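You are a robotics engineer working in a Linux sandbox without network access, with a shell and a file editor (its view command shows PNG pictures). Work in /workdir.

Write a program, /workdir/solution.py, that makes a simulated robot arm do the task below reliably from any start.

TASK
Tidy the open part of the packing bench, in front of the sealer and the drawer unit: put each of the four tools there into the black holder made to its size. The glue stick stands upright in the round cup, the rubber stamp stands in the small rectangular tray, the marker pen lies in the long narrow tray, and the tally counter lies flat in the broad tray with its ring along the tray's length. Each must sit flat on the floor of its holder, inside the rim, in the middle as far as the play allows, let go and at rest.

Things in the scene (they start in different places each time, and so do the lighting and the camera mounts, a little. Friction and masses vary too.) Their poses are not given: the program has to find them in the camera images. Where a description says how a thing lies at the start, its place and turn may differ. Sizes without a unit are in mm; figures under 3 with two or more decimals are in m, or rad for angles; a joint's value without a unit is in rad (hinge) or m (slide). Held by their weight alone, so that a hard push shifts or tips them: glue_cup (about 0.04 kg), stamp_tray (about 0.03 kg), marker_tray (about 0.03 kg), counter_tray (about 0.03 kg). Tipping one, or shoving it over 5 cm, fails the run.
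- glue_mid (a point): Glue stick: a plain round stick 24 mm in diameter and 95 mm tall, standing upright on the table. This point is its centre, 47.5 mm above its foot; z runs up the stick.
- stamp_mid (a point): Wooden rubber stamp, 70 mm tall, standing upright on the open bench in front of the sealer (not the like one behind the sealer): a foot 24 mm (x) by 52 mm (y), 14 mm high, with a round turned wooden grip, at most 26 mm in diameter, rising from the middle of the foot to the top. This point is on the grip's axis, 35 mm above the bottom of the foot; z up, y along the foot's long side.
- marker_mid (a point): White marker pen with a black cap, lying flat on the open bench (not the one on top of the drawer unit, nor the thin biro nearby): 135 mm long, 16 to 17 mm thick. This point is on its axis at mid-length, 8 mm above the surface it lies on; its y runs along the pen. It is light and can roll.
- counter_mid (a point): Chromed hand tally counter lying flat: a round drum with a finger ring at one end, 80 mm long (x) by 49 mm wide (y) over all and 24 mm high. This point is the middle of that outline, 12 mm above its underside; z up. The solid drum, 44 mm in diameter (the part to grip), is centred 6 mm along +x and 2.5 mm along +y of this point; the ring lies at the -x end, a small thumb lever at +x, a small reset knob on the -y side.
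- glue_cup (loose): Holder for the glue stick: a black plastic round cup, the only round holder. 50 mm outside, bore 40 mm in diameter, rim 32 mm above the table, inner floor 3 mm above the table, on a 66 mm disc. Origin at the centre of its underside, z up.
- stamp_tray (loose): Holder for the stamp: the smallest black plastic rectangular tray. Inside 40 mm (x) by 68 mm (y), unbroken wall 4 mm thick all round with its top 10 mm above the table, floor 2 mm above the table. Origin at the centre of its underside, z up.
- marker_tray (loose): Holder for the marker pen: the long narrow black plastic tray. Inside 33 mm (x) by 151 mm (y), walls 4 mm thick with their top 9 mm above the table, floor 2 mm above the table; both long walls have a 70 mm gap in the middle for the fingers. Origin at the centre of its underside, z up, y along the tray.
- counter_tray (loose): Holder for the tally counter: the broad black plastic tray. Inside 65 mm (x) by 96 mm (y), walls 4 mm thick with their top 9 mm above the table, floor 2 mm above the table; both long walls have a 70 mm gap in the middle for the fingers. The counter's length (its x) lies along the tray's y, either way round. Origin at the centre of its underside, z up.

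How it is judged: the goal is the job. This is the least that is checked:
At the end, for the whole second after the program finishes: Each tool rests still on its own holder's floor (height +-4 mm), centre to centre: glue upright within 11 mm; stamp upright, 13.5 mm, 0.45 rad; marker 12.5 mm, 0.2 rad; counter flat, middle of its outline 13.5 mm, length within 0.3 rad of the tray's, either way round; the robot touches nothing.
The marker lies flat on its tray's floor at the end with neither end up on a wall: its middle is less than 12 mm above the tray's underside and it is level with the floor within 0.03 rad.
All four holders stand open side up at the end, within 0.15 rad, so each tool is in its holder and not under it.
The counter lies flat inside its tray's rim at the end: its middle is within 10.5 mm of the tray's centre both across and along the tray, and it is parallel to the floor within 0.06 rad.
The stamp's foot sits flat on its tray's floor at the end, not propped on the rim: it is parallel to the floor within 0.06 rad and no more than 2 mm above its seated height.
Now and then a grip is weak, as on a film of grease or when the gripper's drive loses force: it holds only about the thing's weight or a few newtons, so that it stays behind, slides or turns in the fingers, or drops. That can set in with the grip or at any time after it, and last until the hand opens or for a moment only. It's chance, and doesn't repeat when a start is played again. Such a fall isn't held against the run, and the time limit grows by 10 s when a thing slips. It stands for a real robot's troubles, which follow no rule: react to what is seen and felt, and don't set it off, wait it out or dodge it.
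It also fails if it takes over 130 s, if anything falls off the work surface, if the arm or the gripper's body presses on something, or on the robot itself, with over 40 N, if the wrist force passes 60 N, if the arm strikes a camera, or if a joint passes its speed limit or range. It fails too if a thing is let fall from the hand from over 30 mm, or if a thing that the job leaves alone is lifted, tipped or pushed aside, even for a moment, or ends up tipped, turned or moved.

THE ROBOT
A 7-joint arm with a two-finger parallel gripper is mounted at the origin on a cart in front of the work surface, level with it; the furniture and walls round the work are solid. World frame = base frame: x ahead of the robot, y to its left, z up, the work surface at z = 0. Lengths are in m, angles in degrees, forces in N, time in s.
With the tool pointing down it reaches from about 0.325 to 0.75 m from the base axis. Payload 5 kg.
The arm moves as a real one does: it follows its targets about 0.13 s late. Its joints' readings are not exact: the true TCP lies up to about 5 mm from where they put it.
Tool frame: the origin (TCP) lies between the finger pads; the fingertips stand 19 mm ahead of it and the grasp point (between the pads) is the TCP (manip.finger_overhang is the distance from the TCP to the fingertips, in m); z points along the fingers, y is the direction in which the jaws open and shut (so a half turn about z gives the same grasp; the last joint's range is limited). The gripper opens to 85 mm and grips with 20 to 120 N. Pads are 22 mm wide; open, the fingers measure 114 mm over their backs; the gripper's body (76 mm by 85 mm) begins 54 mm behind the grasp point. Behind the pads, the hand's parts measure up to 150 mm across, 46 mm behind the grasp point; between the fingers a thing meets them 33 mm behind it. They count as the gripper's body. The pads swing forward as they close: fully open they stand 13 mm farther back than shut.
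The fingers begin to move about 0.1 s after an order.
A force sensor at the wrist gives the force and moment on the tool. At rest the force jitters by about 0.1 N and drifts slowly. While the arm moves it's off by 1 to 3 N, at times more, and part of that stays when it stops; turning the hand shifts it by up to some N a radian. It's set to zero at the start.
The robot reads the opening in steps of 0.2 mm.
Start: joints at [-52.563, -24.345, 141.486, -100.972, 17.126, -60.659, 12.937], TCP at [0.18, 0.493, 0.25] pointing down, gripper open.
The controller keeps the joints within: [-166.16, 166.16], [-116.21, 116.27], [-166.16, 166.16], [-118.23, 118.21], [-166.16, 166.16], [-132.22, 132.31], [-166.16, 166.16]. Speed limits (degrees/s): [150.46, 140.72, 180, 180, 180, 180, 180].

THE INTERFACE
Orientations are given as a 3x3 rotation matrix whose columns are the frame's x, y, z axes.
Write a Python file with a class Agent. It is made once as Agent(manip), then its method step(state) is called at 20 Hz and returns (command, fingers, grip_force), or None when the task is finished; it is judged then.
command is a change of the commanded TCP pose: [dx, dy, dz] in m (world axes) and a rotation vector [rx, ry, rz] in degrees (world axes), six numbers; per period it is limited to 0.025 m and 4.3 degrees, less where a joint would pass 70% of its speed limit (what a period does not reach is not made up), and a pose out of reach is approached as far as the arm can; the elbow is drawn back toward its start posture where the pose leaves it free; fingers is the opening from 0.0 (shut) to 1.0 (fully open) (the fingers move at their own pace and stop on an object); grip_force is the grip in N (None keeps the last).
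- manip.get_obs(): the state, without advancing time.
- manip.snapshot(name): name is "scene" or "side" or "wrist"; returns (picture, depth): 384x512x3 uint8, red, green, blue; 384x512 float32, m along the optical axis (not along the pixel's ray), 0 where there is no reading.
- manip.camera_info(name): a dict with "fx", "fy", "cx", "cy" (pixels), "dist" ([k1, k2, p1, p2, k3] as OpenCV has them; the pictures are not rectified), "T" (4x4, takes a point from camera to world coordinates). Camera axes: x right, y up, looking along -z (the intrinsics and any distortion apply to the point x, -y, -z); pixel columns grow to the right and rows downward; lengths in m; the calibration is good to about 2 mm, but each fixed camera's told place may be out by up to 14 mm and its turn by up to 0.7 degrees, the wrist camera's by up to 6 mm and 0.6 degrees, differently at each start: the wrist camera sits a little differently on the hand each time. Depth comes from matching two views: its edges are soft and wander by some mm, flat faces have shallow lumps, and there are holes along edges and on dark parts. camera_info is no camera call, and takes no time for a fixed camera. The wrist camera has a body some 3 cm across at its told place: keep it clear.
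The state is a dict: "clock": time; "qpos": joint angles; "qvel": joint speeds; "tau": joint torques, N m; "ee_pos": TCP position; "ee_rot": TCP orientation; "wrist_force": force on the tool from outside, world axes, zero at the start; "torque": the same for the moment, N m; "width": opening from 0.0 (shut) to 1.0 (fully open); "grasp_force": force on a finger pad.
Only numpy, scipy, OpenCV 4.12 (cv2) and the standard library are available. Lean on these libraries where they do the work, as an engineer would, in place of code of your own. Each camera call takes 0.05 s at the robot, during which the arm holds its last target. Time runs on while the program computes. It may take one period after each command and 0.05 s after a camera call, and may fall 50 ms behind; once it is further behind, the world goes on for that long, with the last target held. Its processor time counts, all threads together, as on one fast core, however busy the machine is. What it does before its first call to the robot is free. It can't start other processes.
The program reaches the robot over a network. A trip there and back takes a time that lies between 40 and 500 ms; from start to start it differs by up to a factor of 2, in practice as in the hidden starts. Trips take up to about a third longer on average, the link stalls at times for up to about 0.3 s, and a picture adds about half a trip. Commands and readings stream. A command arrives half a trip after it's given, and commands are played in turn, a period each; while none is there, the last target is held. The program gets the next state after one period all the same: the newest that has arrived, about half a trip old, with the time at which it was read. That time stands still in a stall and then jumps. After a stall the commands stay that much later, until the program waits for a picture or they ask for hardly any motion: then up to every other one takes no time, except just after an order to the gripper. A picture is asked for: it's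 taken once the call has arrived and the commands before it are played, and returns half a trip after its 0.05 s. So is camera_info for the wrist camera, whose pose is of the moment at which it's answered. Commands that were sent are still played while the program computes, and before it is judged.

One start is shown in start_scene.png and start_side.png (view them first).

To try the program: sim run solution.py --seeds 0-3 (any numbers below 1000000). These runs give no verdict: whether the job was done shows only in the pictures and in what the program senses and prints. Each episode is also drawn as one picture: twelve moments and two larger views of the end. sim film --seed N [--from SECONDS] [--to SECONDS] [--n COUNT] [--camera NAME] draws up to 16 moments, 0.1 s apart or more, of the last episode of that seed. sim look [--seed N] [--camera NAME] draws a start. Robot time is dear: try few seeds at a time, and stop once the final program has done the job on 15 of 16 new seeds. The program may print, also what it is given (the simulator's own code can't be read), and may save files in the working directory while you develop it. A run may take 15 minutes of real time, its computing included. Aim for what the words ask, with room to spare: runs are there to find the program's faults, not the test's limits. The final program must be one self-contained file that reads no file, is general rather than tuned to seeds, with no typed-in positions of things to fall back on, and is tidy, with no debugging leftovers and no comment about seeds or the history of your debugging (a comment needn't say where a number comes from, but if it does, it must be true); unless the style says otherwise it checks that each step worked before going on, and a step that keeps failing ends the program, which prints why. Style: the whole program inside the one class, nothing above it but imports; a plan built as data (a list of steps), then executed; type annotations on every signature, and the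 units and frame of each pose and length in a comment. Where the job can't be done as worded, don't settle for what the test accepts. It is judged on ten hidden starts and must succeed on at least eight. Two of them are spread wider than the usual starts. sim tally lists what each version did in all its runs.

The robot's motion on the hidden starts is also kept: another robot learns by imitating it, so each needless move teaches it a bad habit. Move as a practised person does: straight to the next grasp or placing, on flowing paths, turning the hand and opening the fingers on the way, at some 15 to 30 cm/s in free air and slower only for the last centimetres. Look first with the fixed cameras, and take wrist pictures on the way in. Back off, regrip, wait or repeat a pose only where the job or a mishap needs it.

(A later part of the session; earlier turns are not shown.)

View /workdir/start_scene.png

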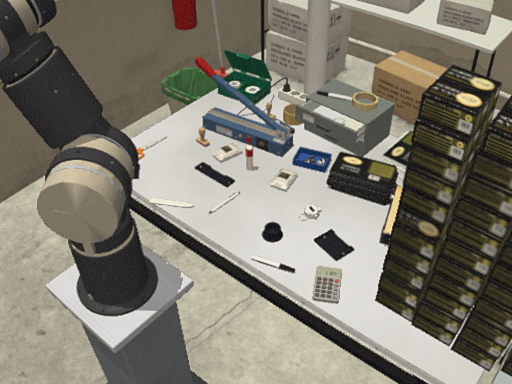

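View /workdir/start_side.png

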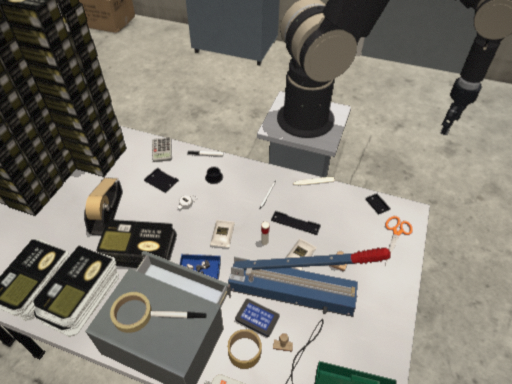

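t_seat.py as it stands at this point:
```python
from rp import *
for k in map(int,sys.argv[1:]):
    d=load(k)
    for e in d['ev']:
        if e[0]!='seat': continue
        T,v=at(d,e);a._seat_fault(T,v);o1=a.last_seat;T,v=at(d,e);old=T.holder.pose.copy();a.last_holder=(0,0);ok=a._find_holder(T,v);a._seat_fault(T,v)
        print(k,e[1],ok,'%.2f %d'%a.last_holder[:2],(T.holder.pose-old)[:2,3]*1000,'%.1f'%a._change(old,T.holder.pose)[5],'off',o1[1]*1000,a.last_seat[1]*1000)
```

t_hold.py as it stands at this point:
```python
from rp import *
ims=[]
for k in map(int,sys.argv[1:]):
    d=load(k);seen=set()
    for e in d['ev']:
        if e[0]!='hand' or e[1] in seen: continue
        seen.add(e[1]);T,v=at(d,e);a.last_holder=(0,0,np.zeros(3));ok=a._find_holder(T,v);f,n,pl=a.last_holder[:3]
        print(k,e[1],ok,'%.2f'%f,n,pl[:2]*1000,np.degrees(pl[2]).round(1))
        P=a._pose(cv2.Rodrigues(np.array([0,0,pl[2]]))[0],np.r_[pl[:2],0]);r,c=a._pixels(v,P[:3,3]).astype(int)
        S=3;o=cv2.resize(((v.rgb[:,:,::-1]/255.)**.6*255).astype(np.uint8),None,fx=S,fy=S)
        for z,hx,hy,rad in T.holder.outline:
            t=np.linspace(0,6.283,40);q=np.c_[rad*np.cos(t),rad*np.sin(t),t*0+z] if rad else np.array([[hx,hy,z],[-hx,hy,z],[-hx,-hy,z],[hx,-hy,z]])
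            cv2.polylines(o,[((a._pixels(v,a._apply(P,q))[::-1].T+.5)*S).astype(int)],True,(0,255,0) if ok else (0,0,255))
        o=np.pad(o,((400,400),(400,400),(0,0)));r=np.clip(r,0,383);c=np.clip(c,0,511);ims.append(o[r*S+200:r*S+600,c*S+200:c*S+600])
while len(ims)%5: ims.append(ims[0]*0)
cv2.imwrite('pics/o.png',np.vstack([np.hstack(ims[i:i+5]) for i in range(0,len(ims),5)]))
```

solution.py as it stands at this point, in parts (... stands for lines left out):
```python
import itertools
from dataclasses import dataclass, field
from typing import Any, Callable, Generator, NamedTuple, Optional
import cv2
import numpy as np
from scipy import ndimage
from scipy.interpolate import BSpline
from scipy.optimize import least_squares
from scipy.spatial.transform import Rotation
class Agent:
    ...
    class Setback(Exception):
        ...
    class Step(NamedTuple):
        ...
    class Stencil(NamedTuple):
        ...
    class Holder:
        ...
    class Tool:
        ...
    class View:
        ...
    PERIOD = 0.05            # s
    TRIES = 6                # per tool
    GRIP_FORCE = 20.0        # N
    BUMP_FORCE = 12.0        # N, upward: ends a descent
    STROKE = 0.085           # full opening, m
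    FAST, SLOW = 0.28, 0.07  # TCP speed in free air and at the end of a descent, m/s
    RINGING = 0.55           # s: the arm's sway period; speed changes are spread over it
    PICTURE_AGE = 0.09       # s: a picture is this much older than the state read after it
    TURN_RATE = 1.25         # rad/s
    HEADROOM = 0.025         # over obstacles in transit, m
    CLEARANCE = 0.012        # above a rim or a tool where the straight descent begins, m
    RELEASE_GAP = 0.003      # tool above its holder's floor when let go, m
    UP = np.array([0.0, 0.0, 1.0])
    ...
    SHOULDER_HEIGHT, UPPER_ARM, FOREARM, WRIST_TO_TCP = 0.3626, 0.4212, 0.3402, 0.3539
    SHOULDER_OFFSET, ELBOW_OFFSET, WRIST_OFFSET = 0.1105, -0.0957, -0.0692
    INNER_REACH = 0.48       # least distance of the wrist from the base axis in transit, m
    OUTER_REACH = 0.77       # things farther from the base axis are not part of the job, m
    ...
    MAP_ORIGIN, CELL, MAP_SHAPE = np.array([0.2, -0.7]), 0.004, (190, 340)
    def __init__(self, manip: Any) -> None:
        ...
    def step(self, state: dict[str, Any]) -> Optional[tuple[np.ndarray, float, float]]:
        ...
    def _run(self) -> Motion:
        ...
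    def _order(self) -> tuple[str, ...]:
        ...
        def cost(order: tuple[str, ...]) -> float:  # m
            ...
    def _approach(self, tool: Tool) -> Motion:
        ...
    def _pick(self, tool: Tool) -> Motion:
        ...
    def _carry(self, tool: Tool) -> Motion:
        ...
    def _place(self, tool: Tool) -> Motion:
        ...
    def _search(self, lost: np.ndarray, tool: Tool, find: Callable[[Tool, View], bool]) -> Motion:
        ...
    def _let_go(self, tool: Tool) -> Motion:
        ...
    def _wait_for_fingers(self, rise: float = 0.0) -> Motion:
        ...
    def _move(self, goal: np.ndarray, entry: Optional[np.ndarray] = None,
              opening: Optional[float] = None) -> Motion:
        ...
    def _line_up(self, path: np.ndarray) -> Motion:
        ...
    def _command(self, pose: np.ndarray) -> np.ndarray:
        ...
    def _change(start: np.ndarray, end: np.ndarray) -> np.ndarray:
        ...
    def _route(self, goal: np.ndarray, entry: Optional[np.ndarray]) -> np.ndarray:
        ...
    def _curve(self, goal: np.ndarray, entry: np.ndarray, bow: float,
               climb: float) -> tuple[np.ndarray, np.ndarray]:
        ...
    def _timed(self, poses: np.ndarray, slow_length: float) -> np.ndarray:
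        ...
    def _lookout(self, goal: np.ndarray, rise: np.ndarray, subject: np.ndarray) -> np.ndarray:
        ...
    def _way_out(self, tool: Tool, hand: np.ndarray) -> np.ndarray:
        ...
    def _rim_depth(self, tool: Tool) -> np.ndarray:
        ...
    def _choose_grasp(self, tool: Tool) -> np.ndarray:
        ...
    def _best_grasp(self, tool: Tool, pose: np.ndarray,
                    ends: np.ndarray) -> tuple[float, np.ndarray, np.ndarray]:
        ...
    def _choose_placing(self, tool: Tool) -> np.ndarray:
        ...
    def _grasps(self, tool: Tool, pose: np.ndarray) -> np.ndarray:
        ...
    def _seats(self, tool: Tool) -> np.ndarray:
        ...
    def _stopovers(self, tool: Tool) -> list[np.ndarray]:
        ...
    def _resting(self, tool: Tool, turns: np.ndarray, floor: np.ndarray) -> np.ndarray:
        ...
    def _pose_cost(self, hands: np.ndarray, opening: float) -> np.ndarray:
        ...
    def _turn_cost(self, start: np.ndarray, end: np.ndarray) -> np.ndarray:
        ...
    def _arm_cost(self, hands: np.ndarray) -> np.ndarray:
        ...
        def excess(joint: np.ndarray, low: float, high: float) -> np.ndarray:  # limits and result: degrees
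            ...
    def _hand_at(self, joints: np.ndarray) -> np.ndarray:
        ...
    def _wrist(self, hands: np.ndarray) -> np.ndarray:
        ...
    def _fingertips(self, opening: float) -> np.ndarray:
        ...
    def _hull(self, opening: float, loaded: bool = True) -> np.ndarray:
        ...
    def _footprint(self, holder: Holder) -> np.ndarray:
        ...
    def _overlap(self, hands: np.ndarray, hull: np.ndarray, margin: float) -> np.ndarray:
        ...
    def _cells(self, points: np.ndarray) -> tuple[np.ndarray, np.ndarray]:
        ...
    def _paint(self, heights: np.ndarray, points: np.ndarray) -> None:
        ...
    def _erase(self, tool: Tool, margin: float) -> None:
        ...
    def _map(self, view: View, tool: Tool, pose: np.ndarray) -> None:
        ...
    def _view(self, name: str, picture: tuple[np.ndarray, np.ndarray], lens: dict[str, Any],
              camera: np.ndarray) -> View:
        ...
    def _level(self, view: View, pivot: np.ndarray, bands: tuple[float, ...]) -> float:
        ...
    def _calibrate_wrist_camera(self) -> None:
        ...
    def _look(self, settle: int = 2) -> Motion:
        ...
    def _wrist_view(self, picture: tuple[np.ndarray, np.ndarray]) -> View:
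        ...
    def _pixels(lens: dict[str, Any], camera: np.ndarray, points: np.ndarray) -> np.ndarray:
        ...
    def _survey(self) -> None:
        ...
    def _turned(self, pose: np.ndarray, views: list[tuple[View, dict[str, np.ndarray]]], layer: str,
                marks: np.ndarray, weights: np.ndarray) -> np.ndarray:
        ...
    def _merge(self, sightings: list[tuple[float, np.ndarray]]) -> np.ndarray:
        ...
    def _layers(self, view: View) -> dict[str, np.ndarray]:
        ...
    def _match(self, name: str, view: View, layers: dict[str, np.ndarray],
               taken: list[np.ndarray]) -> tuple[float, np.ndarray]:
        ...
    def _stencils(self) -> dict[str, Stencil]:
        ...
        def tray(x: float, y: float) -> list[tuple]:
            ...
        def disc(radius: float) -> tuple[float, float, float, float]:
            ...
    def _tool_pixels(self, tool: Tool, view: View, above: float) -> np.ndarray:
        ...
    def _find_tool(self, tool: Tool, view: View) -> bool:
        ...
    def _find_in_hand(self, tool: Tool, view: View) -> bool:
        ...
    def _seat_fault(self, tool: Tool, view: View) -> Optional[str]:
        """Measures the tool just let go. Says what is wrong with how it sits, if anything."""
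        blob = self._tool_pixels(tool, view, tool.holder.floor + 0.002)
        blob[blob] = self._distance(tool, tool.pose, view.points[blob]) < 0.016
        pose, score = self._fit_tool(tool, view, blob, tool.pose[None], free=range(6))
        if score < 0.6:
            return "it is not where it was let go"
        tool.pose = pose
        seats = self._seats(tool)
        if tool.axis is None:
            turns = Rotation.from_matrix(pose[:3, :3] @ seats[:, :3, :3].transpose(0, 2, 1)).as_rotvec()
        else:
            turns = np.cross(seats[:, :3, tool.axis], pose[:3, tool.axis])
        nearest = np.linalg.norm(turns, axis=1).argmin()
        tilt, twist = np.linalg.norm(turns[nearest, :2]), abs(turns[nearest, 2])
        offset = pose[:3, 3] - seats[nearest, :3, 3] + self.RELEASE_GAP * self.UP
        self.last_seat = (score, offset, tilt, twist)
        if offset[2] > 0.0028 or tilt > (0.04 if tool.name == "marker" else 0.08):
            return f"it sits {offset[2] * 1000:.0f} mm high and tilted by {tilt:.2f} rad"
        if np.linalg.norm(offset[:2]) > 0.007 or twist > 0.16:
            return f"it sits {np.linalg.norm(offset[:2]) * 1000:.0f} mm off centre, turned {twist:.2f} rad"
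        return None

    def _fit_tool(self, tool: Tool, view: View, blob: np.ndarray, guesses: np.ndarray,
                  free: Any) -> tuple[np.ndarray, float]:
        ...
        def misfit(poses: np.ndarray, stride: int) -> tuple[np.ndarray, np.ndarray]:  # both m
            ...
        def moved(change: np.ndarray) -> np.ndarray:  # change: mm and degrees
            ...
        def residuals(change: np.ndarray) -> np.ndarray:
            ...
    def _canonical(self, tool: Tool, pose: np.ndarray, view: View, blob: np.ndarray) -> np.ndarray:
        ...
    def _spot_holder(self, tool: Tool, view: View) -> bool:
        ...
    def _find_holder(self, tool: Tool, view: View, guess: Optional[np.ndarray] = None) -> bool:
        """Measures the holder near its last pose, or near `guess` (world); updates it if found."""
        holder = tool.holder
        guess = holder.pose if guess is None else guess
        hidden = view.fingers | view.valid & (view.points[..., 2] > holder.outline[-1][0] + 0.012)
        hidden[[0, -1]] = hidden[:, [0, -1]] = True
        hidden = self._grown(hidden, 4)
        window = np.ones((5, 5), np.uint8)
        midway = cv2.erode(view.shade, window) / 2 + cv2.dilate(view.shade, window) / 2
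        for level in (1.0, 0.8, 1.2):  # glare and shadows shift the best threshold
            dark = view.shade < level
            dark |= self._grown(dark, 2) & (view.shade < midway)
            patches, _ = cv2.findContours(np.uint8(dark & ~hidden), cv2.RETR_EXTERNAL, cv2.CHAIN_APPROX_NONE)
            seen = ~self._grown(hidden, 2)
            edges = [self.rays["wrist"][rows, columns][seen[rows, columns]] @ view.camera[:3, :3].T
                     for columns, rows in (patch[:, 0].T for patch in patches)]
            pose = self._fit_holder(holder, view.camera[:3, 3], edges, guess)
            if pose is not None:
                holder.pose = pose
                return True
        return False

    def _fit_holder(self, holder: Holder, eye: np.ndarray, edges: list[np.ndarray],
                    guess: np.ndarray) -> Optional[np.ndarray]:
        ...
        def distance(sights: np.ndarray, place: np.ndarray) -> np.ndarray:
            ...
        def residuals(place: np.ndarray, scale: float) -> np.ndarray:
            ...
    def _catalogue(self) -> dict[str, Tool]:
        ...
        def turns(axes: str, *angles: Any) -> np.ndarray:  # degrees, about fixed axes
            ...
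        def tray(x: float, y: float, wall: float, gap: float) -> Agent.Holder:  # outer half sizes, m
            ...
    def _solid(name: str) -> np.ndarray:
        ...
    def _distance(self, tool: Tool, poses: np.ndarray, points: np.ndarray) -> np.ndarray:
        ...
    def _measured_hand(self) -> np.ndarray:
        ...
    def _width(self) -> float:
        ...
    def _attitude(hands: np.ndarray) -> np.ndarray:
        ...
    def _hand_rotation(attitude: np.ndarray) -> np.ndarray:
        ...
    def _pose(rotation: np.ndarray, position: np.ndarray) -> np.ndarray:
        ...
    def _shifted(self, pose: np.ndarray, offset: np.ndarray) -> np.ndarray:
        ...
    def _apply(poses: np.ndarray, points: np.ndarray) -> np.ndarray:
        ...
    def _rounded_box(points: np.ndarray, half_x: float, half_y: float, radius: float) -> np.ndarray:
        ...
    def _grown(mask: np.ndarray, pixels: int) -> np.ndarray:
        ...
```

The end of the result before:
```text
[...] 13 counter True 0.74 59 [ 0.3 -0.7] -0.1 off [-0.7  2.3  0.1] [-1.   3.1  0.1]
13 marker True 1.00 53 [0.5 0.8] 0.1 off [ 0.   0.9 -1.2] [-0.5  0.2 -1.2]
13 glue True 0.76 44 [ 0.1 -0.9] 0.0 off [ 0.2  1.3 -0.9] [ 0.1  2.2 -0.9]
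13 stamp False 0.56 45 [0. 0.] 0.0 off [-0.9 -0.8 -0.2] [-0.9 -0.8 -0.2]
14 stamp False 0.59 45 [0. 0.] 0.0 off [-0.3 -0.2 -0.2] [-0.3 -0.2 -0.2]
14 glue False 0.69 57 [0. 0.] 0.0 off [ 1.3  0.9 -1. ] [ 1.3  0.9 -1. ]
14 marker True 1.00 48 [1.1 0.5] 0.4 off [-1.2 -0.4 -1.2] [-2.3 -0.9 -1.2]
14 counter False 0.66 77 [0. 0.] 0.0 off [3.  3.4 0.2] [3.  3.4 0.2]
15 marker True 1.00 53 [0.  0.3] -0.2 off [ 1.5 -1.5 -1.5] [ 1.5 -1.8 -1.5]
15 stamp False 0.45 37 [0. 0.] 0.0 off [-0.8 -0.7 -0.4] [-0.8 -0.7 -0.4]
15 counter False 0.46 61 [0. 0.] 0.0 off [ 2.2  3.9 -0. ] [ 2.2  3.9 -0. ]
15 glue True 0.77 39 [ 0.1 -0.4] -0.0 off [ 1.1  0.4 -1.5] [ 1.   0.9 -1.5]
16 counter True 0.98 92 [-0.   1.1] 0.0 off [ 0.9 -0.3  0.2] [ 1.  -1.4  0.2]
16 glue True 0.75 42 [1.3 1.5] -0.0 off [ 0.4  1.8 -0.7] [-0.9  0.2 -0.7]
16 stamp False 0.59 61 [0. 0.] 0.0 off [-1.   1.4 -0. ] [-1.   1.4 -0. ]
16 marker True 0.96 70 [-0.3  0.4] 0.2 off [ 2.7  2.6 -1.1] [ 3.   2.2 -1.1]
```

```bash
cd /workdir; cat > p11.py <<'E'
s=open('solution.py').read()
def rep(x,y):
    global s
    assert s.count(x)>=1,x
    s=s.replace(x,y)
rep('''        hidden = view.fingers | view.valid & (view.points[..., 2] > holder.outline[-1][0] + 0.012)
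''','''        height = view.points[..., 2] * view.valid
        light_things = ~self._grown((height < 0.005) | (view.shade < 1), 2)
        hidden = view.fingers | (height > holder.outline[-1][0] + 0.012) | self._grown(light_things, 2)
''')
rep('''        tool.pose = pose
        seats''','''        tool.pose = pose
        self._find_holder(tool, view)  # it may have been nudged
        seats''')
open('solution.py','w').write(s)
E
python3 p11.py; python3 t_seat.py 1 3 5 7 8 9 10 11 13 14 15 16 | awk '{print $3,$4}' | sort | uniq -c | head -20;  python3 t_hold.py 0 1 2 3 4 5 6 7 8 2>&1| awk '{print $3,$4}' | sort | uniq -c
cat > topple.py <<'E'
    def _pick(s, tool):
        yield from super()._pick(tool)
        s.toppled = getattr(s, 'toppled', [])
        if tool.name in ('glue', 'stamp') and tool.name not in s.toppled:
            s.toppled.append(tool.name); best = None
            for ang in (-42, 42):
                g = s.target @ s._pose(Rotation.from_euler('y', ang, degrees=True).as_matrix(), np.zeros(3))
                g[2, 3] += 0.012 - s._apply(g @ s.held, tool.skin)[:, 2].min()
                c = s._pose_cost(g[None], 0.05)[0]
                if best is None or c < best[0]: best = (c, g)
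            s.exit = 0.005 * s.UP
            yield from s._move(best[1])
            for _ in range(5): yield np.zeros(6)
            s.load = None; s.opening = 0.085
            for _ in range(16): yield np.zeros(6)
            tool.dropped = True; s.exit = 0.04 * s.UP
            raise s.Setback('DEV topple')
    def _place(s, tool):
        s._save()
        yield from super()._place(tool)
E
cat solution.py devtail.py topple.py > dev.py; sim run dev.py --seeds 15-16
```

```text
      1 False 0.58
      1 False 0.59
      1 False 0.70
      1 True 0.75
      2 True 0.85
      3 True 0.87
      2 True 0.88
      1 True 0.90
      2 True 0.91
      1 True 0.92
      3 True 0.93
      1 True 0.94
      1 True 0.95
      3 True 0.96
      1 True 0.97
      1 True 0.99
     24 True 1.00
      2  
      1 True 0.99
      1 line 9,
      1 missing 1
      1 recent call
seed 15: ran (2.13 s, 0.27 s of it while the program computed)
  peaks (forces smoothed over 0.04 s; joint_speed as a share of its limit): {'wrist_N': 0.04, 'joint_speed': 0.0}
  printed:
    Stopped before moving: the wrist camera does not see the finger pads.
    saved r017
seed 16: ran (45.36 s, 0.81 s of it while the program computed)
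  peaks (forces smoothed over 0.04 s; joint_speed as a share of its limit): {'wrist_N': 3.78, 'joint_speed': 0.53}
  printed:
      2.6 find marker True [351.9 306.7   8. ] moved [-4.3  5.5] zz 1.00 dyaw 1 fit 1.00 0.98 lag [ 0.2 -2.  -0.3]
      6.7   held True [-0.9  0.2 -0.7] [-1.  -0.5 -0. ] fit 1.00 1.00 w 14.8 lag [-0.5 -0.7  0.8]
      6.7   holder True [658.8  17.5] moved [-4.5  2.7] 1.00 30
    saved r018
      8.5   holder True [659.1  17.4] moved [ 0.3 -0.1] 1.00 51
      8.5   seat 1.00 [ 1.7  1.6 -1.2] tilt 0.005 twist 0.022 lean 1 q [-145.  -59.  161.  -75.   22.  -51. -101.] lag [ 0.2 -0.3  0.5]
      9.8 find counter True [544.3 -71.3  12. ] moved [-6.4 -2.9] zz 1.00 dyaw 4 fit 0.99 1.00 lag [1.5 0.5 1.9]
     13.4   held True [ 0.   0.5 -0.9] [-0.2 -0.6 -0. ] fit 1.00 1.00 w 41.4 lag [-0.1  0.9  0.3]
     13.4   holder True [508.5 154.3] moved [-3.3  3.9] 0.99 64
     15.0   holder True [508.6 153.9] moved [ 0.1 -0.4] 0.86 62
     15.0   seat 1.00 [0.3 1.6 0.1] tilt 0.008 twist 0.017 lean 1 q [-120.  -47.  162. -106.   27.  -32. -125.] lag [-0.  -0.2  0.1]
     17.5 find stamp True [ 612.1 -220.5   35. ] moved [-5.8  4.2] zz 1.00 dyaw 2 fit 1.00 1.00 lag [-0.4  0.1  0.8]
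    21.6 s: pick stamp: DEV topple.
     23.1 find stamp True [ 601.5 -263.5   35. ] moved [-10.6 -43. ] zz 1.00 dyaw 9 fit 0.99 1.00 lag [-0.4 -3.7  2.5]
     26.6   held True [1.2 0.5 0.1] [-0.6  0.3  0. ] fit 1.00 1.00 w 23.5 lag [2.9 1.5 3.5]
     26.6   holder True [ 434.8 -252.4] moved [-5.3  3.9] 0.99 43
     28.2   holder True [ 433.7 -253.1] moved [-1.1 -0.7] 0.96 44
     28.2   seat 1.00 [-0.5  1.5 -0.3] tilt 0.007 twist 0.011 lean 5 q [-157.  -44.  153. -112.   27.  -33.  -82.] lag [0.4 0.3 0.7]
     29.8 find glue True [ 560.6 -358.6   47.5] moved [-3.2  4.4] zz 1.00 dyaw 77 fit 1.00 1.00 lag [-0.7 -0.3  0.8]
    34.1 s: pick glue: DEV topple.
     35.6 find glue True [ 558.2 -370.9   12. ] moved [ -2.4 -12.3] zz 0.00 dyaw 88 fit 0.99 1.00 lag [-1.7 -5.6  3.7]
     35.9 find glue True [ 558.2 -369.6   12. ] moved [0.1 1.3] zz 0.00 dyaw 0 fit 0.99 1.00 lag [ 0.3  1.4 -1.2]
     35.9   grasp cost 8.4 lean 40 stopover None
     39.2     ~force 23.0 -> 16.2 w 23.5 z 185
     39.2     ~force 16.2 -> 24.1 w 23.1 z 192
     40.8   held True [1.3 1.5 1. ] [-1.1  4.9 -1.3] fit 1.00 1.00 w 23.1 lag [-0.3 -1.3  2.1]
     40.8   holder True [603.5 280.6] moved [-0.6  2.2] 1.00 27
     42.0     gate held 2 [-2.4  4.6] [-144.  -47.  164.  -92.   85.  -43. -113.]
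     43.2   holder False [603.5 280.6] moved [0. 0.] 0.45 3
     43.2   seat 1.00 [-1.   0.7 -0.9] tilt 0.023 twist 0.000 lean 45 q [-145.  -52.  165.  -91.   90.  -43. -120.] lag [0.4 0.2 1. ]
    All four tools are in their holders.
seed 16 drawn, picture: /workdir/pics/film_33_16.png
2 run
```

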